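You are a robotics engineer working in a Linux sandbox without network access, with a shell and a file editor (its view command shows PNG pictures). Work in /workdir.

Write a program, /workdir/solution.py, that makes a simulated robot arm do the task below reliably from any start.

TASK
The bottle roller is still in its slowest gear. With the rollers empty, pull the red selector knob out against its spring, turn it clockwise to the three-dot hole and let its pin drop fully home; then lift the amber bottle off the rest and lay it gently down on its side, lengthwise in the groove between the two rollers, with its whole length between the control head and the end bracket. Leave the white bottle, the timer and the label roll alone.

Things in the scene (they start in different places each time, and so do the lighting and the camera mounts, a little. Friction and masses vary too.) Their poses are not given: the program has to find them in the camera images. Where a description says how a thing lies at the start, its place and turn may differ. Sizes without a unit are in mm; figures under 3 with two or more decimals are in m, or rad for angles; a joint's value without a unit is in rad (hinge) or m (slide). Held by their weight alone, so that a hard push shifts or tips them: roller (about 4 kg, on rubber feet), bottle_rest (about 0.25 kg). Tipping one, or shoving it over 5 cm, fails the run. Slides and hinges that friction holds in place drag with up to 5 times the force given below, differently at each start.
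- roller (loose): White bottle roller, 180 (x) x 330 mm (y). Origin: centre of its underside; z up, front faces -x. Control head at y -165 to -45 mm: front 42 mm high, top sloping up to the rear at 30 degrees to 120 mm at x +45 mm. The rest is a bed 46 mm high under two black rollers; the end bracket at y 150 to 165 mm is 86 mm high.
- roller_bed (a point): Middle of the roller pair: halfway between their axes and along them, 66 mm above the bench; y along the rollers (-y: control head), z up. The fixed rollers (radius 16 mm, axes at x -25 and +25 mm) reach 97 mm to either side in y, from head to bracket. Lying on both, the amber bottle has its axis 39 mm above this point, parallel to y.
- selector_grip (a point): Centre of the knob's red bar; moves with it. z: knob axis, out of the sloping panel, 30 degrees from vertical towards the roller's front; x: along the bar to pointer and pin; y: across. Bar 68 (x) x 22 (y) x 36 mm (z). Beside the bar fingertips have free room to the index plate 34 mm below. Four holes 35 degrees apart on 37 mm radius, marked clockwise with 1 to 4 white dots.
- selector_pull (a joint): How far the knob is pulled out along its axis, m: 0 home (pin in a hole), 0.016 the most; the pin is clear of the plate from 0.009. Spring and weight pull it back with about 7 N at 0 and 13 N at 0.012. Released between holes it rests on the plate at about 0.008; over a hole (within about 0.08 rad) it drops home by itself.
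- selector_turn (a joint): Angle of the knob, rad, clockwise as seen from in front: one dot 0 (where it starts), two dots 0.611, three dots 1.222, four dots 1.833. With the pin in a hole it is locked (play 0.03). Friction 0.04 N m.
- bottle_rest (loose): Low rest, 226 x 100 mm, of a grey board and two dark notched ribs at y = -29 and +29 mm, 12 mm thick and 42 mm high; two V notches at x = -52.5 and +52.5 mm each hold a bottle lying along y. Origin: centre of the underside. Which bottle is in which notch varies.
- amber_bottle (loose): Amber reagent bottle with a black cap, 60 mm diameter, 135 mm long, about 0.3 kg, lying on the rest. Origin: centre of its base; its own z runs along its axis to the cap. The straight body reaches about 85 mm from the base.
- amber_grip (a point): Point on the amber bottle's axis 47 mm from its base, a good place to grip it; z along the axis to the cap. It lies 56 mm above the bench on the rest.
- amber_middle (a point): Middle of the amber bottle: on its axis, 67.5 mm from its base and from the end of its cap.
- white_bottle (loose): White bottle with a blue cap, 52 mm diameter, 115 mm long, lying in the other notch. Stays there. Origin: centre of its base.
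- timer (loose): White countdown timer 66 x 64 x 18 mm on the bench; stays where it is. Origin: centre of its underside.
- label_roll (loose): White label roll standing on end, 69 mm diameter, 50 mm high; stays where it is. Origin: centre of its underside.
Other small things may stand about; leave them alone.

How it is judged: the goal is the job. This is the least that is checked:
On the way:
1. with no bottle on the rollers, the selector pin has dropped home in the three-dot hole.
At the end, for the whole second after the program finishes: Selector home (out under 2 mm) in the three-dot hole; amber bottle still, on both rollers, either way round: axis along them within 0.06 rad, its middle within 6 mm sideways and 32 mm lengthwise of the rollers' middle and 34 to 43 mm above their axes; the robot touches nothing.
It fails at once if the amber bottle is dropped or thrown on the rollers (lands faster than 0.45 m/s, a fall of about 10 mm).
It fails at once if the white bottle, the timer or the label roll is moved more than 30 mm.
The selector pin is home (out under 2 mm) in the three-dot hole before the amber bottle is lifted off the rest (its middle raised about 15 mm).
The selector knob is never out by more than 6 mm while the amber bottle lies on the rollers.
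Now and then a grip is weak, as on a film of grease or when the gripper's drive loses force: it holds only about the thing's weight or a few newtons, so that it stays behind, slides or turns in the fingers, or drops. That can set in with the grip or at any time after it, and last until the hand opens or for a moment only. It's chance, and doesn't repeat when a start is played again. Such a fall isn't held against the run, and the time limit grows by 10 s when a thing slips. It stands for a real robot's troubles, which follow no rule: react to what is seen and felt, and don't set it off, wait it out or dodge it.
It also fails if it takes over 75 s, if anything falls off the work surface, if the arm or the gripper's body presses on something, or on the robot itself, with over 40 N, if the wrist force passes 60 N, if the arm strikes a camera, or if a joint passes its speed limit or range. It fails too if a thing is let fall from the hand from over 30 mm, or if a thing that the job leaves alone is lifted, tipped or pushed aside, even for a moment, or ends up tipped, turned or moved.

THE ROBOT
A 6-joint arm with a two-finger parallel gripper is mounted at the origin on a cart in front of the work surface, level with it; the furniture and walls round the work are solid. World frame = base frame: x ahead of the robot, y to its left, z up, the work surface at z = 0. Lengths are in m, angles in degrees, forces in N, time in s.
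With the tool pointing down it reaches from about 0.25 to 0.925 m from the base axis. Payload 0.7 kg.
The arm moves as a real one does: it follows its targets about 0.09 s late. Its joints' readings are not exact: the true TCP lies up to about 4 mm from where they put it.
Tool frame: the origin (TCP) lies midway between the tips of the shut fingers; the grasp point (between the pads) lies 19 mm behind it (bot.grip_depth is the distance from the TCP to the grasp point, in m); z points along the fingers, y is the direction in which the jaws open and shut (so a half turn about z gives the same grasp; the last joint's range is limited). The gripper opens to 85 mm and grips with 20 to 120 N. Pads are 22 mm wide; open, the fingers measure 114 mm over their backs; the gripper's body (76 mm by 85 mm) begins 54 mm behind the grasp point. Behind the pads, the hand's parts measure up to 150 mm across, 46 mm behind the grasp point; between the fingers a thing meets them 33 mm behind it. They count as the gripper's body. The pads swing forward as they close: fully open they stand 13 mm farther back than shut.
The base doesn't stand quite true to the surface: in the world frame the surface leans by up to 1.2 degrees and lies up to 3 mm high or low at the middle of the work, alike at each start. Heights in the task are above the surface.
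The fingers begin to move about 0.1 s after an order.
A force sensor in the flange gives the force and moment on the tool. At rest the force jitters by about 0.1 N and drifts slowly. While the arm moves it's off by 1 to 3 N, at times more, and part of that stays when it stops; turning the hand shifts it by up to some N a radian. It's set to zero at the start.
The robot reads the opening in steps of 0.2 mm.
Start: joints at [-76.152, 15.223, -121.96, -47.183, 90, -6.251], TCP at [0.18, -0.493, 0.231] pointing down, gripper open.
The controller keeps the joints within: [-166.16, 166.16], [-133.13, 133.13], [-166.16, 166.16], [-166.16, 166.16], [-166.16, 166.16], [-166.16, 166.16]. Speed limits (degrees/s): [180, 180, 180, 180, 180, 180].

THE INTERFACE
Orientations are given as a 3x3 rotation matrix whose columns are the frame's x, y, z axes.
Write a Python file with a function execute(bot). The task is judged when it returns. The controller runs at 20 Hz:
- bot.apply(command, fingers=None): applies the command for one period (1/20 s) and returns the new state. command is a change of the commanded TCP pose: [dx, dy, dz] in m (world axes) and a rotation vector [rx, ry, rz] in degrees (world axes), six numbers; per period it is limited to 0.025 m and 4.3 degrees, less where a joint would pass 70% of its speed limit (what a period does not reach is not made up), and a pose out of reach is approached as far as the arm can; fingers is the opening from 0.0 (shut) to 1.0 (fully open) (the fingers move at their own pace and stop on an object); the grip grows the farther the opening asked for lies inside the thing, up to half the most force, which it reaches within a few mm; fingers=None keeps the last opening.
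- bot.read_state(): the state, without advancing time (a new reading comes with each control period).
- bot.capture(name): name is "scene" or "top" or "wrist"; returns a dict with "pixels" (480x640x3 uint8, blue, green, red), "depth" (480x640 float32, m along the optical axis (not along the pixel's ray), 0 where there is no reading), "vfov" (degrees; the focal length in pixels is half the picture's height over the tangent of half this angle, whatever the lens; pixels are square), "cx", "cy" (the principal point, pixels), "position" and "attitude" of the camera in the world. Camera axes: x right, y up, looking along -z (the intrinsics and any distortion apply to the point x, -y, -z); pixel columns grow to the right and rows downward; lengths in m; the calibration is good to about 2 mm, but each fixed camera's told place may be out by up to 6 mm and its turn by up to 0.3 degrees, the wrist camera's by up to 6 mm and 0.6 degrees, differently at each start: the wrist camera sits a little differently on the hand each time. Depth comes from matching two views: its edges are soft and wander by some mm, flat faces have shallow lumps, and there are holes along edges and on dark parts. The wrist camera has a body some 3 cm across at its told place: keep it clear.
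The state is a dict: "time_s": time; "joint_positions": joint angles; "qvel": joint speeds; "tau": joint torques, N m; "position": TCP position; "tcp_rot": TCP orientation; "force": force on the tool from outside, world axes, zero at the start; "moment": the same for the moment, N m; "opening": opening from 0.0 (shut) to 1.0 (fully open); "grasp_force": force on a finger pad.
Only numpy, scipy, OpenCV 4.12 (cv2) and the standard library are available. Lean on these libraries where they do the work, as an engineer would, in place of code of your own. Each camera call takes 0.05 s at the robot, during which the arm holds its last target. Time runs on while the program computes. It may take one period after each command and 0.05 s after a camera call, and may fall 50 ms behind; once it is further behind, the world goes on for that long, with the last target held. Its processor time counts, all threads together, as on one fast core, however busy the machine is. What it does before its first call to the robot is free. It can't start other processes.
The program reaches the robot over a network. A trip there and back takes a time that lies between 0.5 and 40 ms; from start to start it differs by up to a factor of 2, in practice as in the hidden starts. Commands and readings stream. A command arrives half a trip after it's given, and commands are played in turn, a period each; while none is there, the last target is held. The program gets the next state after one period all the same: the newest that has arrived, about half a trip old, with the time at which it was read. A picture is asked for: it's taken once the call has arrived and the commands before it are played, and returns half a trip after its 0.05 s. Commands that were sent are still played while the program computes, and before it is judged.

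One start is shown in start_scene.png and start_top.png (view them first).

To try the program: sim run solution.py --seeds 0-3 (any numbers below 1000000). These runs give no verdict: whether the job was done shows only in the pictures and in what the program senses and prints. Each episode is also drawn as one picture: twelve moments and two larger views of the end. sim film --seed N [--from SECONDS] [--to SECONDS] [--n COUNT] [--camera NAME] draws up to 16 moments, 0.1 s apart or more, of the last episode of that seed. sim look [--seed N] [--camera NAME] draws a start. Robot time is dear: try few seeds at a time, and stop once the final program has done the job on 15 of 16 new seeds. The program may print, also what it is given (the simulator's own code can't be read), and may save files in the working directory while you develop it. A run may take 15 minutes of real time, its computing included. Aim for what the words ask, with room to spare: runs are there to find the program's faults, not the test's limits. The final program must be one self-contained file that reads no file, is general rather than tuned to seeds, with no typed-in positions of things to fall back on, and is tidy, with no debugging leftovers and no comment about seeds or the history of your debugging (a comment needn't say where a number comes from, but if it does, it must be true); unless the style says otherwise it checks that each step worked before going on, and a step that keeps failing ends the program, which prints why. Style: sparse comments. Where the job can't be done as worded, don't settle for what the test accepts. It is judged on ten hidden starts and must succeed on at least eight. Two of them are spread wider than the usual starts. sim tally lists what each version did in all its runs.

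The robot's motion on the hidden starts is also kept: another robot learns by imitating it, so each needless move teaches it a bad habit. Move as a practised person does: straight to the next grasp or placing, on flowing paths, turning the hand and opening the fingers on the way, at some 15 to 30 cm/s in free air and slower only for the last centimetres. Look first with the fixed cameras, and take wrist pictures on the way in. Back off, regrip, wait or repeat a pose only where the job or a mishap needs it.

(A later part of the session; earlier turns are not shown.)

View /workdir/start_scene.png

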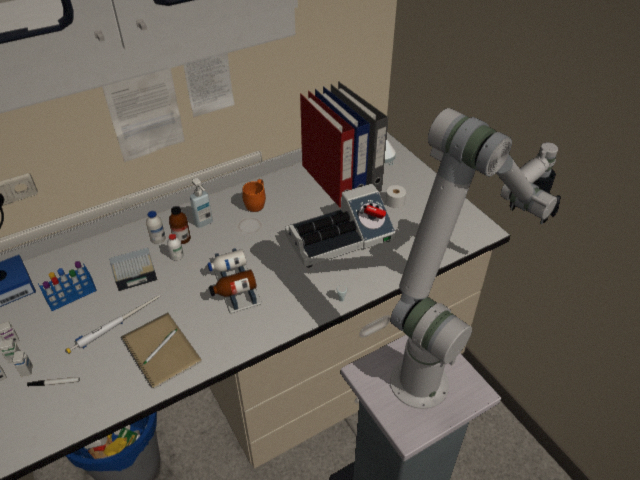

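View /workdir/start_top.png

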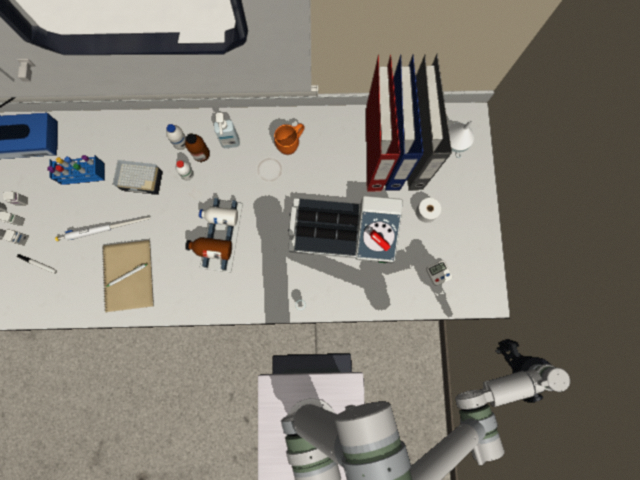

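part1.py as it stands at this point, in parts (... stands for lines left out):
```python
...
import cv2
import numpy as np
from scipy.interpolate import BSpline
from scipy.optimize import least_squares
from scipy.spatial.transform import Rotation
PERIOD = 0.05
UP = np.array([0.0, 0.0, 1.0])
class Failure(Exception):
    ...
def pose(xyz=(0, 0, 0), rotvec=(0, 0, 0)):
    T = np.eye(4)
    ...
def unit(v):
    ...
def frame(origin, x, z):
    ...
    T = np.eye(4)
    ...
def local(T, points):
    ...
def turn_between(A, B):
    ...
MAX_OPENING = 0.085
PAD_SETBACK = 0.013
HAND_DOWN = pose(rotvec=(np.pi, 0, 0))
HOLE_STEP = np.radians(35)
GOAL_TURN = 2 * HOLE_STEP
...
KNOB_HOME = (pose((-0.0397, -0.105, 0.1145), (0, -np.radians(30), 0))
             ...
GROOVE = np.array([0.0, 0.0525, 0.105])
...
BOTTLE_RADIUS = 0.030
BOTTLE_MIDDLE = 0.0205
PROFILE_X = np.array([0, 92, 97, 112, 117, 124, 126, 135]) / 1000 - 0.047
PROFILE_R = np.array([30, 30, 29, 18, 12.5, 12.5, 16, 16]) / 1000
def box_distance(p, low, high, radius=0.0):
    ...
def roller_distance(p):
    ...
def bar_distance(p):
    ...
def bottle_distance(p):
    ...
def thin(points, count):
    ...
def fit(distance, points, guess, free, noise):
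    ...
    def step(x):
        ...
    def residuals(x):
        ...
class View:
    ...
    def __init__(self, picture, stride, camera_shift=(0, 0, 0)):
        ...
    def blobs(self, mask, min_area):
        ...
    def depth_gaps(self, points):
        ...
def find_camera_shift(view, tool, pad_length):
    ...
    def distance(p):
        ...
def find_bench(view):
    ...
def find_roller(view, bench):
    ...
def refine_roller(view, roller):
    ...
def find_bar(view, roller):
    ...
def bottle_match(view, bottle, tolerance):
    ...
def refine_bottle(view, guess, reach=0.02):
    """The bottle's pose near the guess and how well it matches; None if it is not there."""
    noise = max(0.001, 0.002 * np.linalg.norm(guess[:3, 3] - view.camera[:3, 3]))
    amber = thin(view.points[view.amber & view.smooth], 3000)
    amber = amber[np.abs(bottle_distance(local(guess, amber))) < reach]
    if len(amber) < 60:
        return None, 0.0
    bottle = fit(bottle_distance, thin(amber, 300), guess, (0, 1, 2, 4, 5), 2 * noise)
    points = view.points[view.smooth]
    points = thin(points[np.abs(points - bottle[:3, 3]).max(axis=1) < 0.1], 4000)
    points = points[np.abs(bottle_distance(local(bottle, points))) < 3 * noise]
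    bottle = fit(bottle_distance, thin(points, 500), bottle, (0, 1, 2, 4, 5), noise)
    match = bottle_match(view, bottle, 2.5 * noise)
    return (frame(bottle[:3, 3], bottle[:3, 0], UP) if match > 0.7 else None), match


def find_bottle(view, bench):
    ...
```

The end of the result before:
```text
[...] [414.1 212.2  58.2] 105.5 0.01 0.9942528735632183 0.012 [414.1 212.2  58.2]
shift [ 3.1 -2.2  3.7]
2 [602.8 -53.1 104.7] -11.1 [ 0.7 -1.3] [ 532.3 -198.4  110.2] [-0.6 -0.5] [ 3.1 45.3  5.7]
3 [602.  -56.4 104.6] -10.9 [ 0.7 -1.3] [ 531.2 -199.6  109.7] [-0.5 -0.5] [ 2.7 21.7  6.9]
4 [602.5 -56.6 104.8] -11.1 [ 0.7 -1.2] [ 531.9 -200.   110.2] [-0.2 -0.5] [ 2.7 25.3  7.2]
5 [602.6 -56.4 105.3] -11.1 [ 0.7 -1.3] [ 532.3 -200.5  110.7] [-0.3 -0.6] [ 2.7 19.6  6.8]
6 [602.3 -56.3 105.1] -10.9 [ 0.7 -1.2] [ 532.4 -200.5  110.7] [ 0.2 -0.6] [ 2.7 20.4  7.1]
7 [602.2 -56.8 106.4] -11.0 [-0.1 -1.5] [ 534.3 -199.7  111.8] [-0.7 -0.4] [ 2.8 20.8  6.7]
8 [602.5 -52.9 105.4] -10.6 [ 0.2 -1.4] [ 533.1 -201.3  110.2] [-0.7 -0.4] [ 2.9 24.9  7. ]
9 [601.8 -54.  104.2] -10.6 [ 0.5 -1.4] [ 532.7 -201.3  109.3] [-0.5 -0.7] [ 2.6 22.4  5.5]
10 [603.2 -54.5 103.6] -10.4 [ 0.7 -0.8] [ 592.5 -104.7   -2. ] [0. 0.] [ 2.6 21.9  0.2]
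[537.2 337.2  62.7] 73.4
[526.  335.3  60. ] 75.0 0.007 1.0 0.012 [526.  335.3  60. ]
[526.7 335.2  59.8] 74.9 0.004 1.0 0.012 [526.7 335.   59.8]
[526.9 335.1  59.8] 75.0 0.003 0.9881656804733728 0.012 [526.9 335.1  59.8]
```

```bash
cd /workdir; sed -i 's/bottle_match(view, bottle, 2.5 \* noise)/bottle_match(view, bottle, 3 * noise)/; s/match > 0.7 else/match > 0.65 else/' part1.py
cat > part2.py <<'E'


# ---------------------------------------------------------------- moving

CRUISE = 0.28
TURN_RATE = np.radians(80)
ACCELERATION = 0.7
BUMP_FORCE = 18.0


def plan(start, via, goal, speed, start_speed, end_speed, turn_span):
    """Poses a period apart along a spline shaped by the via points, turning within turn_span of it."""
    control = np.array([start[:3, 3], *via, goal[:3, 3]])
    degree = min(2, len(control) - 1)
    knots = np.r_[[0] * degree, np.linspace(0, 1, len(control) - degree + 1), [1] * degree]
    dense = BSpline(knots, control, degree)(np.linspace(0, 1, 600))
    along = np.r_[0, np.cumsum(np.linalg.norm(np.diff(dense, axis=0), axis=1) + 1e-9)]
    u = np.linspace(0, 1, 151)
    path = np.column_stack([np.interp(u * along[-1], along, c) for c in dense.T])

    turn = turn_between(start, goal)
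    turned = np.cumsum(np.clip(np.minimum(u - turn_span[0], turn_span[1] - u) / 0.15, 0, 1))
    turned = (turned - turned[0]) / (turned[-1] - turned[0])

    # A turn counts as the distance that takes as long at cruising speed.
    steps = np.maximum(along[-1] / 150, np.diff(turned) * np.linalg.norm(turn) * CRUISE / TURN_RATE)
    bend = np.linalg.norm(np.diff(path, 2, axis=0), axis=1) / steps[1:] ** 2
    v = np.r_[start_speed, np.minimum(speed, np.sqrt(1.5 * ACCELERATION / (bend + 1e-6))), end_speed]
    for i in range(150):
        v[i + 1] = min(v[i + 1], np.sqrt(v[i] ** 2 + 2 * ACCELERATION * steps[i]))
    for i in reversed(range(150)):
        v[i] = min(v[i], np.sqrt(v[i + 1] ** 2 + 2 * ACCELERATION * steps[i]))
    times = np.r_[0, np.cumsum(2 * steps / (v[1:] + v[:-1]))]
    at = np.interp(np.linspace(0, times[-1], max(1, int(np.ceil(times[-1] / PERIOD))) + 1)[1:], times, u)

    poses = np.tile(np.eye(4), (len(at), 1, 1))
    poses[:, :3, :3] = Rotation.from_rotvec(np.outer(np.interp(at, u, turned), turn)).as_matrix() @ start[:3, :3]
    poses[:, :3, 3] = np.column_stack([np.interp(at, u, c) for c in path.T])
    return poses


class Arm:
    def __init__(self, bot):
        self.bot = bot
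        self.state = bot.read_state()
        self.target = self.tool()
        self.velocity = np.zeros(3)
        self.forces = [self.state["force"]]
        self.tare()

    def tool(self):
        T = np.eye(4)
        T[:3] = np.column_stack([self.state["tcp_rot"], self.state["position"]])
        return T

    def tare(self):
        self.zero_force = np.mean(self.forces[-4:], axis=0)
        self.zero_moment = self.state["moment"]

    def force(self):
        return np.mean(self.forces[-2:], axis=0) - self.zero_force

    def moment(self):
        return self.state["moment"] - self.zero_moment

    def gap(self):
        return self.state["opening"] * MAX_OPENING

    def bumped(self):
        return np.linalg.norm(self.force()) > BUMP_FORCE

    def step(self, target, gap=None):
        shift = target[:3, 3] - self.target[:3, 3]
        command = np.r_[shift, np.degrees(turn_between(self.target, target))]
        self.state = self.bot.apply(command, None if gap is None else gap / MAX_OPENING)
        self.forces.append(self.state["force"])
        self.target, self.velocity = target, shift / PERIOD

    def give(self, axes):
        """One period's shift with the force along these axes."""
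        force = sum((axis * (axis @ self.force()) for axis in axes), np.zeros(3))
        size = np.linalg.norm(force)
        return force / (size + 1e-9) * np.clip(size - 2.5, 0, 30) * 4e-4 * PERIOD

    def move(self, goal, via=(), speed=CRUISE, end_speed=0.0, turn_span=(0, 1), gap=None,
             soft=(), stop=None):
        """Go on from the present motion to the goal. Halts and returns False once stop() is true."""
        start_speed = np.linalg.norm(self.velocity)
        if len(via) and start_speed > 0.04:
            via = [self.target[:3, 3] + 0.12 * self.velocity, *via]
        offset = np.zeros(3)
        for target in plan(self.target, via, goal, speed, start_speed, end_speed, turn_span):
            offset += self.give(soft)
            self.step(pose(offset) @ target, gap)
            if (stop or self.bumped)():
                self.halt()
                return False
        if not end_speed:
            self.velocity = np.zeros(3)
        return True

    def halt(self):
        """Take back the lead that the target has on the arm."""
        here = self.tool()
        turn = turn_between(self.target, here)
        back = pose(rotvec=turn / 2) @ self.target
        back[:3, 3] = (here[:3, 3] + self.target[:3, 3]) / 2
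        self.step(back)
        self.velocity = np.zeros(3)

    def hold(self, seconds, gap=None, soft=(), until=lambda: False):
        for _ in range(round(seconds / PERIOD)):
            self.step(pose(self.give(soft)) @ self.target, gap)
            if until():
                return True
        return False

    def grip(self, width):
        """Close on a thing this wide; False if it is not between the pads."""
        self.hold(0.15, width - 0.012)
        self.tare()
        self.hold(0.8, soft=[self.target[:3, 1]],
                  until=lambda: self.state["grasp_force"] > 35 and self.gap() < width + 0.003)
        return abs(self.gap() - width) < 0.006

    def release(self, gap):
        if not self.hold(1.5, gap, until=lambda: self.gap() > gap - 0.008):
            raise Failure("the fingers do not open")


# ---------------------------------------------------------------- the job

TRIES = 4
BAR_WIDTH = 0.022
BAR_GAP = 0.044
KNOB_PULL = 0.013
KNOB_LET_GO = 0.005
BOTTLE_REACH = 0.014
CARRY_HEIGHT = 0.16


def ahead(T, distance):
    """The pose this far along the tool's own z axis."""
    return T @ pose(distance * UP)


def spot(T):
    return T[:3, 3]


def at_height(point, height):
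    return np.array([point[0], point[1], height])


class Job:
    def __init__(self, bot):
        self.bot = bot
        self.arm = arm = Arm(bot)
        self.camera_shift = np.zeros(3)
        self.camera_shift = find_camera_shift(self.look(), arm.tool(), 2 * bot.grip_depth)
        self.camera_to_tool = None
        self.roller = self.bottle = None
        for name in ("top", "scene"):
            view = View(bot.capture(name), 1)
            self.bench = find_bench(view)
            if self.roller is None:
                self.roller = find_roller(view, self.bench)
            if self.bottle is None:
                self.bottle = find_bottle(view, self.bench)
            if self.roller is not None and self.bottle is not None:
                return
        raise Failure("the fixed cameras do not show the roller and the amber bottle")

    def look(self):
        return View(self.bot.capture("wrist"), 2, self.camera_shift)

    def see_knob(self):
        view = self.look()
        self.roller = refine_roller(view, self.roller)
        return find_bar(view, self.roller)

    def set_selector(self):
        arm = self.arm
        grasp = ahead(self.roller @ KNOB_HOME @ HAND_DOWN, 0.011)
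        if not arm.move(ahead(grasp, -0.085), [spot(ahead(grasp, -0.15))], end_speed=0.12,
                        turn_span=(-1, 1), gap=BAR_GAP):
            raise Failure("bumped into something on the way to the knob")
        bar, turn, pull = self.see_knob()
        for attempt in range(TRIES):
            grasp = ahead(bar @ HAND_DOWN, 0.011)
            via = [] if attempt else [spot(ahead(grasp, -0.05)), spot(ahead(grasp, -0.025))]
            if not arm.move(grasp, via, speed=0.12, turn_span=(0, 0.7)):
                raise Failure("bumped into something at the knob")
            if arm.grip(BAR_WIDTH):
                self.work_knob(pull)
            arm.release(BAR_GAP)
            arm.tare()
            bar, turn, pull = self.see_knob()
            print(f"selector: turn {turn:.2f} rad, out {1000 * pull:.1f} mm")
            if abs(turn - GOAL_TURN) < 0.15 and pull < 0.002:
                return
        raise Failure("the selector pin will not go home in the three-dot hole")

    def work_knob(self, pull):
        """Pull, turn and ease the pin in; breaks off if the spring's pull is lost or the pin catches."""
        arm = self.arm
        home = self.roller @ KNOB_HOME
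        axis, across = home[:3, 2], home[:3, :2].T

        def tension():
            return -arm.force() @ axis

        def strained():
            return np.linalg.norm(arm.force()) > 30 or abs(arm.moment() @ axis) > 0.8

        if not arm.move(pose((KNOB_PULL - pull) * axis) @ arm.target, speed=0.04, soft=across, stop=strained):
            return
        if not arm.hold(0.3, soft=across, until=lambda: tension() > 9.5):
            return
        turned = home @ pose(rotvec=-GOAL_TURN * UP) @ HAND_DOWN
        turned[:3, 3] = spot(arm.target)
        if not arm.move(turned, speed=0.22, turn_span=(-1, 2), soft=across,
                        stop=lambda: strained() or tension() < 5):
            return
        arm.move(ahead(arm.target, KNOB_PULL - KNOB_LET_GO), speed=0.025, soft=across,
                 stop=lambda: strained() or tension() < 2)

    def bottle_grasp(self, bottle):
        """Grasp from above, the way round that keeps the last joint well inside its range."""
        bearing = np.arctan2(bottle[1, 3], bottle[0, 3]) + np.radians(60)
        sign = 1 if bottle[:2, 0] @ (np.cos(bearing), np.sin(bearing)) > 0 else -1
        return ahead(frame(spot(bottle), sign * bottle[:3, 0], -self.roller[:3, 2]), BOTTLE_REACH)

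    def cross_to_bottle(self):
        """From the knob to just above the bottle, seeing the rollers afresh from overhead."""
        arm = self.arm
        above = ahead(self.bottle_grasp(self.bottle), -0.09)
        clear, entry = spot(ahead(arm.target, -0.09)), spot(ahead(above, -0.06))
        seen = []

        def watch():
            if not seen and local(self.roller, spot(arm.target))[1] > 0.02:
                seen.append(refine_roller(self.look(), self.roller))
            return arm.bumped()

        if not arm.move(above, [clear, entry], end_speed=0.12, turn_span=(0.07, 1), gap=MAX_OPENING, stop=watch):
            raise Failure("bumped into something on the way to the bottle")
        if seen:
            self.roller = seen[0]

    def pick(self):
        arm = self.arm
        bottle = find_bottle(self.look(), self.bench)
        if bottle is None:
            return False
        grasp = self.bottle_grasp(bottle)
        via = [spot(ahead(grasp, -0.06)), spot(ahead(grasp, -0.03))]
        self.held = np.linalg.inv(grasp) @ bottle
        return arm.move(grasp, via, speed=0.14, turn_span=(0, 0.7)) and arm.grip(2 * BOTTLE_RADIUS)

    def seat(self):
        """The tool's pose that puts the bottle, as it is held, in the groove."""
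        sign = np.sign(self.held[0, 0])
        wanted = self.roller @ frame(GROOVE, (0, sign, 0), UP) @ pose((-BOTTLE_MIDDLE, 0, 0))
        return wanted @ np.linalg.inv(frame(spot(self.held), self.held[:3, 0], -UP))

    def carry_and_lay(self):
        arm = self.arm

        def trouble():
            return arm.gap() < 2 * BOTTLE_RADIUS - 0.004 or arm.bumped()

        start, over = spot(arm.target), self.seat()
        height = spot(self.roller)[2] + CARRY_HEIGHT - BOTTLE_REACH
        top = at_height(start, height)
        over[:3, 3] = at_height(spot(over), height)
        over[:3, 3] += 0.05 * unit(top - spot(over))
        if not arm.move(over, [start + 0.03 * UP, top], end_speed=0.15, turn_span=(0.2, 1), stop=trouble):
            return False
        view = self.look()
        tool = view.camera @ self.camera_to_tool
        bottle, _ = refine_bottle(view, tool @ self.held, 0.04)
        if bottle is not None:
            self.held = np.linalg.inv(tool) @ bottle
        seat = self.seat()
        if not arm.move(pose(0.005 * UP) @ seat, [at_height(spot(seat), height)], speed=0.15, end_speed=0.012,
                        turn_span=(0, 0.7), stop=trouble):
            return False
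        arm.tare()
        return not arm.move(pose(-0.012 * UP) @ seat, speed=0.012, soft=[self.roller[:3, 0]],
                            stop=lambda: arm.force()[2] > 5 or trouble())

    def load_bottle(self):
        arm = self.arm
        self.cross_to_bottle()
        ok = self.pick() and self.carry_and_lay()
        arm.hold(0.1)
        arm.release(0.08)
        arm.move(pose(0.08 * UP) @ arm.target)
        b = find_bottle(self.look(), self.bench)
        print(ok, (np.linalg.inv(self.roller) @ b @ pose((BOTTLE_MIDDLE,0,0)))[:3, [0, 3]].T.round(4), self.held[:3, [0, 3]].T.round(4))


def execute(bot):
    try:
        job = Job(bot)
        job.set_selector()
        job.load_bottle()
    except Failure as failure:
        print("stopped:", failure)
E
python3 - <<'E'
s=open('part2.py').read()
s=s.replace("""        self.camera_shift = find_camera_shift(self.look(), arm.tool(), 2 * bot.grip_depth)
        self.camera_to_tool = None
""","""        view = self.look()
        self.camera_shift = find_camera_shift(view, arm.tool(), 2 * bot.grip_depth)
        self.camera_to_tool = np.linalg.inv(view.camera @ pose(self.camera_shift)) @ arm.tool()
""")
open('solution.py','w').write(open('part1.py').read()+s)
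E
cat > devtail.py <<'E'


import pickle, sys
_execute = execute
class Spy:
    def __init__(s, bot): s.b=bot; s.grip_depth=bot.grip_depth; s.log=[]; s.caps=[]; s.st=None
    def read_state(s): return s.b.read_state()
    def where(s):
        f=sys._getframe(2); o=[]
        while f and f.f_code.co_name!='execute': o.append(f.f_code.co_name); ln=f.f_lineno if 'Job' in f.f_code.co_qualname and len(o)<5 and not any(':' in x for x in o) else None; o[-1]+=':%d'%ln if ln else ''; f=f.f_back
        return next((x for x in o if ':' in x),o[0])
    def apply(s, c, f=None):
        w=s.where()
        if 'fault' in globals(): c,f=fault(s,w,c,f)
        st=s.b.apply(c,f); s.log.append((w,np.array(c),f,st)); return st
    def capture(s,n):
        c=s.b.capture(n); s.caps.append((n,len(s.log),c)); return c
def execute(bot):
    s=Spy(bot)
    try: _execute(s)
    finally:
        k='%d'%([c for n,_,c in s.caps if n=='top'][0]['position'][0]*1e8)
        pickle.dump((s.log,s.caps),open('/workdir/w/r%s.pkl'%k,'wb')); print('log',k)
E
cat > show.py <<'E'
import pickle,sys,numpy as np
np.set_printoptions(suppress=True,linewidth=200,precision=1,floatmode='fixed',sign=' ')
log,caps=pickle.load(open(f'w/r{sys.argv[1]}.pkl','rb'));a,b=float(sys.argv[2]),float(sys.argv[3]);st=int(sys.argv[4]) if len(sys.argv)>4 else 1
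ci={i for n,i,c in caps}
for i,(w,c,f,s) in enumerate(log):
    if a<=s['time_s']<=b and (i%st==0 or i in ci):
        R=s['tcp_rot']
        print('%.2f %-18s v%3.0f w%2.0f'%(s['time_s'],w,np.linalg.norm(c[:3])*2e4,np.linalg.norm(c[3:])*20),s['position']*1e3,'F',R.T@s['force'],'Mz %.2f op %.1f g %.0f'%(R[:,2]@s['moment'],s['opening']*85,s['grasp_force']),'*' if i in ci else '')
E
cat solution.py devtail.py > dev.py; sim run dev.py --seeds 0-1
```

```text
seed 0: ran (15.66 s, 0.15 s of it while the program computed)
  peaks (forces smoothed over 0.04 s; joint_speed as a share of its limit): {'wrist_N': 15.03, 'joint_speed': 0.34}
  printed:
    selector: turn 1.22 rad, out -0.4 mm
    True [[-0.0165  0.9998 -0.0087]
     [-0.0012  0.0518  0.1027]] [[ 9.979e-01 -3.900e-03  6.450e-02]
     [ 1.400e-03 -2.000e-04 -1.010e-02]]
    log 29781038
seed 1: ran (14.81 s, 0.16 s of it while the program computed)
  peaks (forces smoothed over 0.04 s; joint_speed as a share of its limit): {'wrist_N': 14.27, 'joint_speed': 0.34}
  printed:
    selector: turn 1.21 rad, out -0.4 mm
    True [[-1.720e-02  9.998e-01 -4.500e-03]
     [-8.000e-04  5.210e-02  1.032e-01]] [[ 9.996e-01 -6.600e-03  2.850e-02]
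     [ 6.000e-04  1.000e-04 -7.800e-03]]
    log 29758225
seed 0 drawn, picture: /workdir/pics/film_31_0.png
seed 1 drawn, picture: /workdir/pics/film_31_1.png
2 run
```

View /workdir/pics/film_31_0.png

```bash
cd /workdir; python3 show.py 29781038 0 3 3;  python3 show.py 29781038 3 7.5;python3 show.py 29781038 7.5 10 3; python3 show.py 29781038 10 20
```

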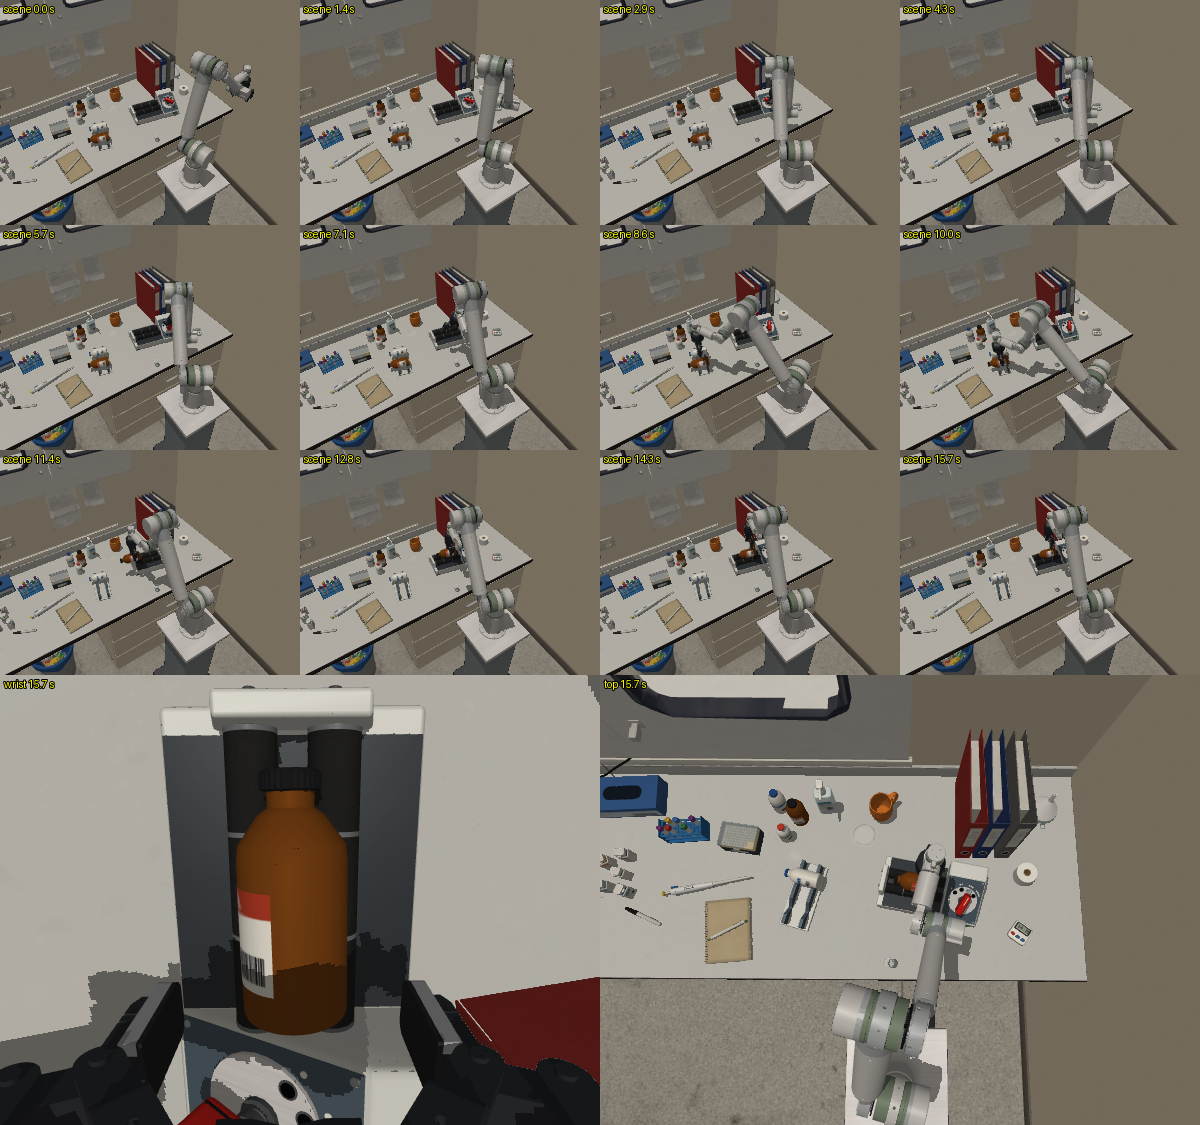

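```text
0.32 set_selector:454   v 32 w 9 [ 180.3 -492.7  230.8] F [ 0.1  0.1  0.0] Mz 0.00 op 85.0 g 0 *
0.47 set_selector:454   v118 w32 [ 181.9 -492.8  232.3] F [ 0.2  1.9  0.8] Mz -0.00 op 75.2 g 0 
0.62 set_selector:454   v220 w60 [ 194.0 -479.6  232.1] F [-1.2  2.5  1.2] Mz -0.00 op 53.8 g 0 
0.77 set_selector:454   v275 w75 [ 216.8 -456.1  232.5] F [-2.2  5.0 -2.3] Mz -0.02 op 43.9 g 0 
0.92 set_selector:454   v275 w75 [ 245.5 -426.2  232.5] F [-2.2  3.6  3.1] Mz 0.00 op 43.9 g 0 
1.07 set_selector:454   v275 w75 [ 274.4 -396.5  232.2] F [-5.2  1.8  0.8] Mz -0.03 op 43.9 g 0 
1.22 set_selector:454   v275 w75 [ 303.6 -367.2  234.2] F [-3.9  2.1  2.8] Mz -0.02 op 43.9 g 0 
1.37 set_selector:454   v275 w75 [ 332.8 -337.9  233.0] F [-7.9  0.5  1.9] Mz -0.05 op 43.9 g 0 
1.52 set_selector:454   v275 w75 [ 362.3 -308.9  230.5] F [-7.3  1.9  1.0] Mz -0.07 op 43.9 g 0 
1.67 set_selector:454   v275 w75 [ 392.1 -280.3  227.0] F [-8.5  4.1  1.0] Mz -0.09 op 43.9 g 0 
1.82 set_selector:454   v275 w75 [ 422.2 -252.4  221.7] F [-10.8   1.5   1.5] Mz -0.08 op 43.9 g 0 
1.97 set_selector:454   v268 w46 [ 450.4 -224.1  211.8] F [-11.0   3.0   1.3] Mz -0.11 op 43.9 g 0 
2.12 set_selector:454   v168 w 6 [ 479.6 -202.7  198.7] F [-12.2   1.1  -1.7] Mz -0.12 op 43.9 g 0 
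2.28 set_selector:461   v115 w 1 [ 497.0 -194.8  181.3] F [-10.5  -0.1   0.8] Mz -0.11 op 43.9 g 0 *
2.33 set_selector:461   v115 w 3 [ 498.6 -195.1  179.3] F [-11.2  -0.0  -0.3] Mz -0.11 op 43.9 g 0 
2.48 set_selector:461   v115 w 4 [ 506.9 -196.1  166.9] F [-12.6   0.8   0.4] Mz -0.11 op 43.9 g 0 
2.63 set_selector:461   v115 w 4 [ 512.2 -197.9  150.1] F [-11.9   1.1  -0.1] Mz -0.12 op 43.9 g 0 
2.78 set_selector:461   v115 w 0 [ 519.2 -199.5  134.3] F [-11.5   0.5   1.9] Mz -0.10 op 43.9 g 0 
2.93 set_selector:461   v110 w 0 [ 527.8 -200.6  119.5] F [-10.8   0.5  -0.3] Mz -0.11 op 43.9 g 0 
3.03 set_selector:461   v 48 w 0 [ 533.1 -201.3  109.7] F [-11.3   2.1  -0.4] Mz -0.10 op 43.9 g 0 
3.08 set_selector:461   v 17 w 0 [ 535.0 -201.4  105.6] F [-10.7   0.6   0.2] Mz -0.12 op 43.9 g 0 
3.13 set_selector:463   v  0 w 0 [ 536.2 -201.5  102.8] F [-12.6   0.8   0.6] Mz -0.11 op 43.9 g 0 
3.18 set_selector:463   v  0 w 0 [ 536.8 -201.4  101.5] F [-12.5   0.9   0.4] Mz -0.12 op 43.9 g 0 
3.23 set_selector:463   v  0 w 0 [ 537.0 -201.3  101.3] F [-12.3   1.0   0.2] Mz -0.12 op 40.4 g 0 
3.28 set_selector:463   v  0 w 0 [ 537.1 -201.3  101.4] F [-12.1   0.9  -0.7] Mz -0.12 op 33.4 g 0 
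3.33 set_selector:463   v  0 w 0 [ 537.2 -201.3  101.4] F [-12.0   0.8  -0.5] Mz -0.11 op 25.8 g 0 
3.38 set_selector:463   v  0 w 0 [ 537.8 -202.2  102.4] F [-15.3   1.2  -3.2] Mz -0.08 op 20.9 g 62 
3.43 work_knob:485      v 17 w 0 [ 537.8 -202.2  102.4] F [-15.4   1.3  -2.8] Mz -0.08 op 20.9 g 62 
3.48 work_knob:485      v 39 w 0 [ 537.8 -202.2  102.4] F [-15.3   1.2  -3.1] Mz -0.09 op 20.9 g 62 
3.53 work_knob:485      v 40 w 0 [ 537.8 -202.2  102.4] F [-14.8   1.7  -4.0] Mz -0.09 op 20.9 g 62 
3.58 work_knob:485      v 40 w 0 [ 537.6 -202.1  102.5] F [-14.1   6.3   7.4] Mz -0.10 op 20.9 g 60 
3.63 work_knob:485      v 40 w 0 [ 537.1 -201.9  103.5] F [-17.2   7.3   8.9] Mz -0.10 op 20.9 g 60 
3.68 work_knob:485      v 40 w 0 [ 536.3 -201.6  105.0] F [-18.3   8.7   8.7] Mz -0.09 op 20.9 g 60 
3.73 work_knob:485      v 39 w 0 [ 535.4 -201.4  106.7] F [-20.3   9.7  10.4] Mz -0.06 op 20.9 g 60 
3.78 work_knob:485      v 18 w 0 [ 534.4 -200.9  108.1] F [-19.6   8.5  10.3] Mz -0.01 op 20.9 g 60 
3.83 work_knob:487      v  4 w 0 [ 533.5 -200.5  109.3] F [-18.6   7.9  10.9] Mz 0.01 op 20.9 g 60 
3.88 work_knob:491      v  3 w 7 [ 533.0 -200.4  110.2] F [-18.9   7.3  11.5] Mz 0.02 op 20.9 g 60 
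3.93 work_knob:491      v  3 w14 [ 532.9 -200.4  110.4] F [-18.7   6.4  11.9] Mz 0.01 op 20.9 g 60 
3.98 work_knob:491      v  3 w25 [ 532.9 -200.4  110.4] F [-17.9   6.9  11.2] Mz -0.18 op 20.9 g 60 
4.03 work_knob:491      v  2 w35 [ 532.9 -200.4  110.4] F [-17.3   6.6  11.0] Mz -0.25 op 20.9 g 60 
4.08 work_knob:491      v  2 w45 [ 532.9 -200.4  110.4] F [-17.2   8.1  12.0] Mz -0.27 op 20.9 g 60 
4.13 work_knob:491      v  2 w54 [ 532.9 -200.4  110.4] F [-17.4   9.4  12.1] Mz -0.27 op 20.9 g 60 
4.18 work_knob:491      v  3 w61 [ 532.9 -200.4  110.3] F [-16.4   8.5  12.2] Mz -0.29 op 20.9 g 60 
4.23 work_knob:491      v  2 w62 [ 532.9 -200.3  110.3] F [-15.9   8.7  10.3] Mz -0.32 op 20.9 g 60 
4.28 work_knob:491      v  2 w62 [ 532.9 -200.3  110.3] F [-15.0   6.9  10.8] Mz -0.32 op 20.9 g 60 
4.33 work_knob:491      v  1 w62 [ 532.9 -200.3  110.3] F [-14.6   7.1   9.9] Mz -0.33 op 20.9 g 60 
4.38 work_knob:491      v  1 w62 [ 532.9 -200.2  110.3] F [-14.8   6.0   9.0] Mz -0.35 op 20.9 g 60 
4.43 work_knob:491      v  1 w62 [ 532.9 -200.2  110.3] F [-12.9   6.6   9.8] Mz -0.31 op 20.9 g 60 
4.48 work_knob:491      v  0 w62 [ 532.9 -200.2  110.3] F [-12.3   6.1   9.9] Mz -0.33 op 20.9 g 60 
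4.53 work_knob:491      v  0 w62 [ 532.9 -200.1  110.3] F [-10.2   6.9  12.3] Mz -0.28 op 20.9 g 60 
4.58 work_knob:491      v  0 w62 [ 532.9 -200.1  110.2] F [-9.5  8.2 12.0] Mz -0.27 op 20.9 g 60 
4.63 work_knob:491      v  0 w62 [ 533.0 -200.0  110.2] F [-8.7  7.3 12.1] Mz -0.27 op 20.9 g 60 
4.68 work_knob:491      v  0 w62 [ 533.0 -200.0  110.3] F [-8.6  9.4 10.8] Mz -0.27 op 20.9 g 60 
4.73 work_knob:491      v  0 w62 [ 533.0 -200.0  110.3] F [-6.9  8.0 11.5] Mz -0.26 op 20.9 g 60 
4.78 work_knob:491      v  0 w62 [ 533.0 -199.9  110.3] F [-8.3  7.4 10.3] Mz -0.30 op 20.9 g 60 
4.83 work_knob:491      v  0 w62 [ 533.0 -199.9  110.3] F [-7.0  6.7 10.1] Mz -0.30 op 20.9 g 60 
4.88 work_knob:491      v  0 w62 [ 533.0 -199.9  110.3] F [-5.4  6.7  9.4] Mz -0.31 op 20.9 g 60 
4.93 work_knob:491      v  0 w62 [ 533.1 -199.8  110.3] F [-5.0  4.6  9.9] Mz -0.30 op 20.9 g 60 
4.98 work_knob:491      v  1 w61 [ 533.1 -199.8  110.3] F [-3.3  5.9  9.6] Mz -0.28 op 20.9 g 60 
5.03 work_knob:491      v  1 w53 [ 533.1 -199.8  110.3] F [-3.1  5.4 10.4] Mz -0.28 op 20.9 g 60 
5.08 work_knob:491      v  1 w44 [ 533.1 -199.7  110.3] F [-3.4  4.8 11.3] Mz -0.27 op 20.9 g 60 
5.13 work_knob:491      v  1 w34 [ 533.1 -199.7  110.3] F [-3.1  5.4 12.1] Mz -0.23 op 20.9 g 60 
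5.18 work_knob:491      v  1 w24 [ 533.2 -199.7  110.3] F [-1.2  5.6 11.7] Mz -0.22 op 20.9 g 60 
5.23 work_knob:491      v  1 w13 [ 533.2 -199.7  110.4] F [-0.1  3.8 11.9] Mz -0.21 op 20.9 g 60 
5.28 work_knob:491      v  2 w 7 [ 533.2 -199.7  110.4] F [-0.2  3.4 12.3] Mz -0.21 op 20.9 g 60 
5.33 work_knob:494      v 14 w 0 [ 533.2 -199.7  110.4] F [-0.9  2.8 12.2] Mz -0.19 op 20.9 g 60 
5.38 work_knob:494      v 22 w 0 [ 533.2 -199.6  110.4] F [-0.3  2.1 11.4] Mz -0.17 op 20.9 g 60 
5.43 work_knob:494      v 22 w 0 [ 533.2 -199.7  110.4] F [-0.3  2.7 11.8] Mz -0.18 op 20.9 g 60 
5.48 work_knob:494      v 22 w 0 [ 533.2 -199.6  110.4] F [-0.1  2.7 11.6] Mz -0.19 op 20.9 g 60 
5.53 work_knob:494      v 22 w 0 [ 533.3 -199.7  110.2] F [  0.6   2.4  11.4] Mz -0.19 op 20.9 g 60 
5.58 work_knob:494      v 22 w 0 [ 533.6 -199.8  109.5] F [-0.4  0.4 10.4] Mz -0.19 op 20.9 g 60 
5.63 work_knob:494      v 22 w 0 [ 534.1 -199.9  108.7] F [-1.8 -0.8  9.8] Mz -0.19 op 20.9 g 60 
5.68 work_knob:494      v 14 w 0 [ 534.6 -200.0  107.8] F [-0.6  0.2  9.4] Mz -0.18 op 20.9 g 60 
5.73 set_selector:465   v  0 w 0 [ 535.2 -200.1  106.9] F [ 0.4  1.4  8.6] Mz -0.18 op 20.9 g 60 
5.78 set_selector:465   v  0 w 0 [ 535.5 -200.1  106.4] F [-0.7  1.7  8.8] Mz -0.19 op 20.9 g 60 
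5.83 set_selector:465   v  0 w 0 [ 535.4 -200.5  106.2] F [-3.3  3.2 -0.1] Mz -0.05 op 24.4 g 0 
5.88 set_selector:465   v  0 w 0 [ 535.5 -200.6  106.7] F [-3.7  2.6 -0.4] Mz -0.03 op 31.7 g 0 
5.93 set_selector:465   v  0 w 0 [ 535.6 -200.7  106.8] F [-3.9  2.7  0.2] Mz -0.03 op 39.2 g 0 
6.05 cross_to_bottle:515 v 37 w 0 [ 535.6 -200.8  107.0] F [-4.0  3.0  0.0] Mz -0.04 op 43.9 g 0 *
6.10 cross_to_bottle:515 v 37 w 0 [ 535.6 -200.8  107.0] F [-4.2  2.5  0.1] Mz -0.03 op 43.9 g 0 
6.15 cross_to_bottle:515 v 81 w 0 [ 535.6 -200.8  107.1] F [-4.4  2.7  0.8] Mz -0.04 op 47.4 g 0 
6.20 cross_to_bottle:515 v120 w 0 [ 535.3 -200.6  108.6] F [-3.3  3.2  0.8] Mz -0.03 op 54.7 g 0 
6.25 cross_to_bottle:515 v153 w 0 [ 533.4 -199.5  111.4] F [-4.5  3.7  0.7] Mz -0.04 op 62.0 g 0 
6.30 cross_to_bottle:515 v187 w 0 [ 530.4 -197.8  116.2] F [-4.6  4.7  0.4] Mz -0.04 op 69.1 g 0 
6.35 cross_to_bottle:515 v222 w 0 [ 526.8 -195.8  122.8] F [-3.5  4.3 -0.3] Mz -0.03 op 75.9 g 0 
6.40 cross_to_bottle:515 v255 w 6 [ 523.1 -192.0  130.3] F [-4.5  4.5  1.2] Mz -0.02 op 82.2 g 0 
6.45 cross_to_bottle:515 v276 w16 [ 519.5 -185.6  138.1] F [-4.3  3.8  0.5] Mz -0.02 op 84.8 g 0 
6.50 cross_to_bottle:515 v276 w25 [ 516.3 -176.5  145.9] F [-5.6  5.9 -0.1] Mz -0.02 op 85.0 g 0 
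6.55 cross_to_bottle:515 v276 w35 [ 513.6 -165.4  153.0] F [-5.4  6.5 -0.6] Mz -0.03 op 85.0 g 0 
6.60 cross_to_bottle:515 v277 w45 [ 511.6 -153.0  159.2] F [-4.5  5.3  0.0] Mz -0.02 op 85.0 g 0 
6.65 cross_to_bottle:515 v277 w55 [ 510.2 -140.1  164.3] F [-3.0  3.7  1.1] Mz -0.03 op 85.0 g 0 
6.70 cross_to_bottle:515 v277 w62 [ 509.1 -126.8  168.6] F [-1.7  2.7 -0.2] Mz -0.03 op 85.0 g 0 
6.75 cross_to_bottle:515 v277 w62 [ 508.4 -113.4  172.2] F [-4.6  4.3 -0.4] Mz -0.04 op 85.0 g 0 
6.80 cross_to_bottle:515 v277 w62 [508.0 -99.9 175.4] F [-6.3  4.8  0.1] Mz -0.04 op 85.0 g 0 
6.85 cross_to_bottle:515 v277 w62 [507.9 -86.3 178.3] F [-3.0  3.4 -1.3] Mz -0.05 op 85.0 g 0 
6.97 cross_to_bottle:515 v277 w62 [507.3 -59.7 183.5] F [-6.3  2.3 -1.4] Mz -0.04 op 85.0 g 0 *
7.02 cross_to_bottle:515 v277 w62 [506.4 -53.9 183.3] F [-6.6  5.7 -1.4] Mz -0.04 op 85.0 g 0 
7.07 cross_to_bottle:515 v277 w62 [505.3 -43.8 182.5] F [-7.8  5.0 -1.1] Mz -0.06 op 85.0 g 0 
7.12 cross_to_bottle:515 v277 w62 [505.5 -31.2 183.4] F [-7.7  2.5 -1.9] Mz -0.06 op 85.0 g 0 
7.17 cross_to_bottle:515 v277 w62 [506.2 -17.6 185.0] F [-6.3  1.0 -3.2] Mz -0.08 op 85.0 g 0 
7.22 cross_to_bottle:515 v277 w62 [507.1  -3.7 186.4] F [-8.8  1.9 -0.9] Mz -0.06 op 85.0 g 0 
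7.27 cross_to_bottle:515 v277 w62 [ 507.9   10.1  187.6] F [-9.4  1.6 -1.2] Mz -0.07 op 85.0 g 0 
7.32 cross_to_bottle:515 v277 w62 [ 508.8   24.0  188.5] F [-7.9  2.5 -0.9] Mz -0.08 op 85.0 g 0 
7.37 cross_to_bottle:515 v277 w62 [ 509.8   37.7  189.3] F [-8.2  3.0 -1.1] Mz -0.08 op 85.0 g 0 
7.42 cross_to_bottle:515 v277 w62 [ 510.9   51.5  189.8] F [-11.2   1.9  -2.3] Mz -0.08 op 85.0 g 0 
7.47 cross_to_bottle:515 v277 w62 [ 512.0   65.2  190.3] F [-10.3   1.0  -0.9] Mz -0.07 op 85.0 g 0 
7.57 cross_to_bottle:515 v277 w62 [ 514.3   92.7  190.8] F [-10.4   1.9   0.8] Mz -0.09 op 85.0 g 0 
7.72 cross_to_bottle:515 v277 w62 [ 517.8  133.8  191.0] F [-11.4   0.6  -0.0] Mz -0.11 op 85.0 g 0 
7.87 cross_to_bottle:515 v277 w62 [ 521.7  175.1  193.2] F [-11.6   0.4  -2.2] Mz -0.11 op 85.0 g 0 
8.02 cross_to_bottle:515 v277 w62 [ 525.4  216.2  191.6] F [-14.6  -0.3  -0.5] Mz -0.12 op 85.0 g 0 
8.17 cross_to_bottle:515 v276 w48 [ 529.1  257.1  186.4] F [-14.6  -3.7  -1.6] Mz -0.13 op 85.0 g 0 
8.32 cross_to_bottle:515 v229 w17 [ 533.0  297.0  176.4] F [-14.2  -2.4  -1.2] Mz -0.14 op 85.0 g 0 
8.47 cross_to_bottle:515 v136 w 1 [ 534.3  324.8  156.5] F [-13.5  -4.0  -0.1] Mz -0.14 op 85.0 g 0 
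8.57 pick:528           v136 w 3 [ 534.0  330.2  141.7] F [-14.0  -3.1   2.1] Mz -0.15 op 85.0 g 0 *
8.68 pick:528           v137 w10 [ 535.8  331.9  135.0] F [-14.2  -2.2  -0.7] Mz -0.13 op 85.0 g 0 
8.82 pick:528           v137 w10 [ 534.2  334.8  116.5] F [-12.8  -3.1   1.4] Mz -0.12 op 85.0 g 0 
8.97 pick:528           v137 w 6 [ 528.6  334.6   94.8] F [-15.0  -2.9  -1.7] Mz -0.14 op 85.0 g 0 
9.12 pick:528           v137 w 0 [ 527.8  334.9   73.6] F [-13.2  -3.2  -1.5] Mz -0.13 op 85.0 g 0 
9.28 pick:528           v 50 w 0 [ 527.1  334.7   53.5] F [-13.3  -3.4  -0.6] Mz -0.14 op 85.0 g 0 
9.43 pick:528           v  0 w 0 [ 526.5  334.5   45.1] F [-13.8  -4.0   0.3] Mz -0.14 op 85.0 g 0 
9.57 pick:528           v  0 w 0 [ 526.8  334.7   45.3] F [-14.0  -3.3   0.3] Mz -0.14 op 68.4 g 0 
9.72 carry_and_lay:547  v 31 w 0 [ 527.4  335.0   45.9] F [-15.8  -5.6  -7.0] Mz -0.07 op 57.8 g 63 
9.88 carry_and_lay:547  v118 w 0 [ 526.2  334.4   46.9] F [-13.7  -3.3   4.6] Mz -0.14 op 57.5 g 65 
10.03 carry_and_lay:547  v212 w 0 [ 524.7  333.6   63.5] F [-11.2  -4.2   6.8] Mz -0.13 op 57.5 g 65 
10.07 carry_and_lay:547  v189 w 0 [ 523.9  333.2   72.4] F [-11.7  -3.8   4.9] Mz -0.13 op 57.5 g 65 
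10.12 carry_and_lay:547  v155 w 0 [ 523.1  332.8   82.1] F [-12.3  -3.3   5.3] Mz -0.13 op 57.5 g 65 
10.18 carry_and_lay:547  v120 w 0 [ 523.2  332.9   92.0] F [-13.0  -4.2   3.6] Mz -0.14 op 57.5 g 65 
10.22 carry_and_lay:547  v 95 w 0 [ 523.7  333.1  100.7] F [-12.9  -5.2   2.7] Mz -0.14 op 57.5 g 65 
10.28 carry_and_lay:547  v119 w 0 [ 523.9  333.2  107.5] F [-14.7  -3.9   3.1] Mz -0.13 op 57.5 g 65 
10.32 carry_and_lay:547  v154 w 0 [ 523.7  332.9  112.6] F [-11.9  -3.8   3.2] Mz -0.13 op 57.5 g 65 
10.38 carry_and_lay:547  v187 w 0 [ 524.6  330.7  117.3] F [-12.3  -5.0   3.9] Mz -0.14 op 57.5 g 58 
10.43 carry_and_lay:547  v222 w 1 [ 527.4  325.6  122.1] F [-11.1  -4.0   2.7] Mz -0.14 op 57.1 g 71 
10.47 carry_and_lay:547  v256 w 1 [ 530.2  317.2  126.1] F [-11.2  -3.2   2.4] Mz -0.13 op 57.1 g 71 
10.53 carry_and_lay:547  v276 w 2 [ 532.5  306.1  128.9] F [-13.3  -3.9   2.3] Mz -0.14 op 57.1 g 71 
10.57 carry_and_lay:547  v276 w 3 [ 534.8  293.5  131.3] F [-13.2  -4.1   2.3] Mz -0.13 op 57.1 g 71 
10.62 carry_and_lay:547  v276 w 4 [ 537.1  280.0  133.3] F [-13.8  -1.9   2.9] Mz -0.13 op 57.1 g 71 
10.68 carry_and_lay:547  v276 w 4 [ 539.4  266.1  134.8] F [-14.0  -3.1   1.4] Mz -0.14 op 57.1 g 71 
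10.72 carry_and_lay:547  v276 w 4 [ 541.5  252.2  136.1] F [-13.5  -2.5   3.2] Mz -0.13 op 57.1 g 71 
10.78 carry_and_lay:547  v276 w 4 [ 543.9  238.5  137.3] F [-15.1  -5.2   2.3] Mz -0.12 op 57.1 g 71 
10.82 carry_and_lay:547  v276 w 4 [ 546.4  224.9  138.4] F [-15.3  -3.8   3.9] Mz -0.13 op 57.1 g 71 
10.88 carry_and_lay:547  v276 w 4 [ 548.9  211.3  139.4] F [-14.2  -4.3   3.8] Mz -0.12 op 57.1 g 71 
10.93 carry_and_lay:547  v276 w 4 [ 551.3  197.8  140.3] F [-15.0  -3.1   4.3] Mz -0.14 op 57.1 g 71 
10.97 carry_and_lay:547  v276 w 4 [ 553.8  184.2  141.0] F [-14.0  -3.5   3.2] Mz -0.13 op 57.1 g 71 
11.03 carry_and_lay:547  v276 w 4 [ 556.2  170.6  141.7] F [-14.4  -3.0   2.4] Mz -0.13 op 57.1 g 71 
11.07 carry_and_lay:547  v276 w 4 [ 558.7  157.0  142.2] F [-13.0  -4.2   5.4] Mz -0.13 op 57.1 g 71 
11.12 carry_and_lay:547  v276 w 4 [ 561.2  143.5  142.8] F [-13.9  -4.8   3.0] Mz -0.13 op 57.1 g 71 
11.18 carry_and_lay:547  v276 w 4 [ 563.7  129.9  143.3] F [-12.8  -6.2   3.9] Mz -0.14 op 57.1 g 71 
11.22 carry_and_lay:547  v276 w 4 [ 566.3  116.3  143.8] F [-12.3  -4.0   3.2] Mz -0.13 op 57.1 g 71 
11.28 carry_and_lay:547  v276 w 4 [ 569.0  102.8  144.4] F [-13.3  -5.1   2.5] Mz -0.14 op 57.1 g 71 
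11.32 carry_and_lay:547  v276 w 4 [ 571.4   89.2  144.6] F [-14.6  -6.2   3.6] Mz -0.14 op 57.1 g 71 
11.38 carry_and_lay:547  v276 w 4 [ 573.1   75.6  144.4] F [-14.1  -3.5   3.3] Mz -0.12 op 57.1 g 71 
11.43 carry_and_lay:547  v276 w 4 [ 574.1   62.0  144.0] F [-15.5  -3.6   7.0] Mz -0.14 op 57.1 g 71 
11.47 carry_and_lay:547  v276 w 3 [ 575.8   48.5  144.1] F [-13.2  -3.8   7.3] Mz -0.12 op 57.1 g 71 
11.53 carry_and_lay:547  v266 w 2 [ 578.3   34.9  145.1] F [-13.5  -4.8   5.1] Mz -0.12 op 57.1 g 71 
11.57 carry_and_lay:547  v233 w 1 [ 581.1   21.5  146.5] F [-13.3  -3.9   2.6] Mz -0.12 op 57.1 g 71 
11.62 carry_and_lay:547  v199 w 1 [ 583.7    8.6  147.6] F [-14.8  -4.6   2.0] Mz -0.14 op 57.1 g 71 
11.68 carry_and_lay:547  v165 w 0 [585.9  -3.1 148.1] F [-15.5  -3.8   2.1] Mz -0.13 op 57.1 g 71 
11.79 carry_and_lay:555  v142 w 3 [589.3 -21.3 148.0] F [-15.0  -3.5   3.5] Mz -0.12 op 57.1 g 71 *
11.84 carry_and_lay:555  v142 w 9 [590.0 -24.1 147.6] F [-13.1  -4.8   3.3] Mz -0.14 op 57.1 g 71 
11.89 carry_and_lay:555  v142 w11 [591.1 -28.5 147.2] F [-13.2  -3.5   4.2] Mz -0.13 op 57.1 g 71 
11.94 carry_and_lay:555  v142 w11 [592.6 -34.9 146.8] F [-12.8  -3.0   3.7] Mz -0.13 op 57.1 g 71 
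11.99 carry_and_lay:555  v122 w 9 [594.1 -42.2 146.5] F [-12.8  -3.8   3.7] Mz -0.13 op 57.1 g 71 
12.04 carry_and_lay:555  v 95 w 7 [595.5 -49.7 146.2] F [-13.8  -4.5   3.7] Mz -0.13 op 57.1 g 71 
12.09 carry_and_lay:555  v101 w 8 [596.7 -56.4 145.8] F [-13.5  -3.1   3.2] Mz -0.14 op 57.1 g 71 
12.14 carry_and_lay:555  v131 w 9 [597.7 -61.7 144.7] F [-14.2  -2.8   2.4] Mz -0.12 op 57.1 g 71 
12.19 carry_and_lay:555  v142 w 5 [598.0 -65.7 141.4] F [-14.2  -3.8   1.8] Mz -0.13 op 57.1 g 71 
12.24 carry_and_lay:555  v142 w 0 [599.1 -69.0 136.5] F [-12.9  -4.5   2.0] Mz -0.12 op 57.1 g 71 
12.29 carry_and_lay:555  v142 w 0 [600.7 -71.6 130.5] F [-13.4  -3.9   2.8] Mz -0.12 op 57.1 g 71 
12.34 carry_and_lay:555  v122 w 0 [602.0 -73.2 123.9] F [-13.0  -3.6   1.7] Mz -0.14 op 57.1 g 71 
12.39 carry_and_lay:555  v 90 w 0 [602.4 -73.9 116.8] F [-13.3  -4.9   4.1] Mz -0.14 op 57.1 g 71 
12.44 carry_and_lay:555  v 59 w 0 [602.1 -74.1 110.1] F [-12.7  -5.0   2.5] Mz -0.13 op 57.1 g 71 
12.49 carry_and_lay:555  v 27 w 0 [601.5 -73.9 104.8] F [-12.2  -4.2   3.3] Mz -0.12 op 57.1 g 71 
12.54 carry_and_lay:559  v 12 w 0 [600.8 -73.7 101.2] F [-13.0  -4.1   3.2] Mz -0.13 op 57.1 g 71 
12.59 carry_and_lay:559  v 12 w 0 [600.5 -73.6  99.5] F [-12.9  -4.3   3.3] Mz -0.13 op 57.1 g 71 
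12.64 carry_and_lay:559  v 12 w 0 [600.5 -73.6  99.0] F [-13.3  -4.1   2.5] Mz -0.13 op 57.1 g 71 
12.69 carry_and_lay:559  v 12 w 0 [600.6 -73.7  99.0] F [-13.6  -4.1   2.6] Mz -0.14 op 57.1 g 71 
12.74 carry_and_lay:559  v 12 w 0 [600.6 -73.7  98.8] F [-13.4  -3.8   2.1] Mz -0.12 op 57.1 g 71 
12.79 carry_and_lay:559  v 12 w 0 [600.5 -73.7  98.4] F [-12.8  -3.7   2.7] Mz -0.12 op 57.1 g 71 
12.84 carry_and_lay:559  v 12 w 0 [600.4 -73.6  97.8] F [-13.5  -3.9   2.2] Mz -0.13 op 57.1 g 71 
12.89 carry_and_lay:559  v 12 w 0 [600.2 -73.6  97.1] F [-14.0  -4.0   2.4] Mz -0.14 op 57.1 g 71 
12.94 carry_and_lay:559  v 12 w 0 [600.1 -73.6  96.4] F [-14.1  -3.7   2.4] Mz -0.14 op 57.1 g 71 
12.99 carry_and_lay:559  v 12 w 0 [600.0 -73.5  95.6] F [-14.3  -3.6   2.1] Mz -0.13 op 57.1 g 71 
13.04 carry_and_lay:559  v 12 w 0 [599.9 -73.5  94.9] F [-13.8  -3.4   2.0] Mz -0.14 op 57.1 g 71 
13.09 carry_and_lay:559  v 12 w 0 [599.9 -73.5  94.3] F [-13.1  -3.6   2.4] Mz -0.12 op 57.1 g 71 
13.14 carry_and_lay:559  v 12 w 0 [599.9 -73.5  93.6] F [-14.0  -3.5   2.2] Mz -0.15 op 57.1 g 71 
13.19 carry_and_lay:559  v 12 w 0 [599.9 -73.5  93.2] F [-12.0 -10.8  -7.7] Mz -0.06 op 57.1 g 72 
13.24 carry_and_lay:559  v 21 w 1 [600.0 -73.5  93.1] F [-12.1 -13.9 -11.2] Mz -0.05 op 57.1 g 72 
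13.29 load_bottle:566    v  0 w 0 [600.0 -73.5  93.1] F [-12.7 -13.6 -10.8] Mz -0.06 op 57.1 g 72 
13.34 load_bottle:566    v  0 w 0 [600.0 -73.5  93.1] F [-13.0 -13.7 -10.8] Mz -0.05 op 57.1 g 72 
13.39 load_bottle:567    v  0 w 0 [600.0 -73.5  93.1] F [-13.2 -13.3 -10.9] Mz -0.05 op 57.1 g 72 
13.44 load_bottle:567    v  0 w 0 [600.0 -73.5  93.1] F [-13.2 -13.8 -10.6] Mz -0.04 op 57.1 g 72 
13.49 load_bottle:567    v  0 w 0 [599.9 -73.4  93.0] F [-13.9  -5.9  -0.1] Mz -0.14 op 60.6 g 0 
13.54 load_bottle:567    v  0 w 0 [600.0 -73.4  93.0] F [-13.1  -4.3  -0.8] Mz -0.13 op 67.6 g 0 
13.59 load_bottle:567    v  0 w 0 [600.0 -73.4  93.0] F [-13.4  -4.0  -0.6] Mz -0.13 op 74.5 g 0 
13.64 load_bottle:568    v 17 w 0 [600.0 -73.4  93.0] F [-13.9  -3.8  -0.6] Mz -0.13 op 79.6 g 0 
13.69 load_bottle:568    v 49 w 0 [600.0 -73.4  93.0] F [-13.3  -3.7  -1.1] Mz -0.15 op 80.1 g 0 
13.74 load_bottle:568    v 82 w 0 [599.8 -73.3  92.9] F [-13.6  -3.5  -1.5] Mz -0.13 op 80.1 g 0 
13.79 load_bottle:568    v114 w 0 [598.5 -73.0  92.8] F [-14.2  -4.3  -0.5] Mz -0.13 op 80.1 g 0 
13.84 load_bottle:568    v147 w 0 [597.1 -72.6  95.1] F [-14.1  -4.6   0.2] Mz -0.13 op 80.1 g 0 
13.89 load_bottle:568    v180 w 0 [596.4 -72.5 100.3] F [-13.7  -4.4   1.3] Mz -0.13 op 80.1 g 0 
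13.94 load_bottle:568    v212 w 0 [596.7 -72.5 108.0] F [-13.6  -6.0   0.7] Mz -0.13 op 80.1 g 0 
13.99 load_bottle:568    v212 w 0 [597.0 -72.6 117.2] F [-13.1  -5.4  -1.5] Mz -0.13 op 80.1 g 0 
14.04 load_bottle:568    v180 w 0 [597.3 -72.7 127.7] F [-12.7  -4.7  -0.0] Mz -0.14 op 80.1 g 0 
14.09 load_bottle:568    v147 w 0 [597.7 -72.8 138.5] F [-13.1  -5.8  -1.6] Mz -0.14 op 80.1 g 0 
14.14 load_bottle:568    v114 w 0 [598.2 -72.9 148.3] F [-12.1  -4.0   0.0] Mz -0.13 op 80.1 g 0 
14.19 load_bottle:568    v 82 w 0 [598.5 -73.0 156.4] F [-13.6  -4.3  -0.4] Mz -0.14 op 80.1 g 0 
14.24 load_bottle:568    v 49 w 0 [598.6 -73.0 162.6] F [-13.8  -4.1  -0.5] Mz -0.15 op 80.1 g 0 
14.29 load_bottle:568    v 17 w 0 [598.7 -73.0 166.9] F [-12.8  -3.9  -0.6] Mz -0.13 op 80.1 g 0
```

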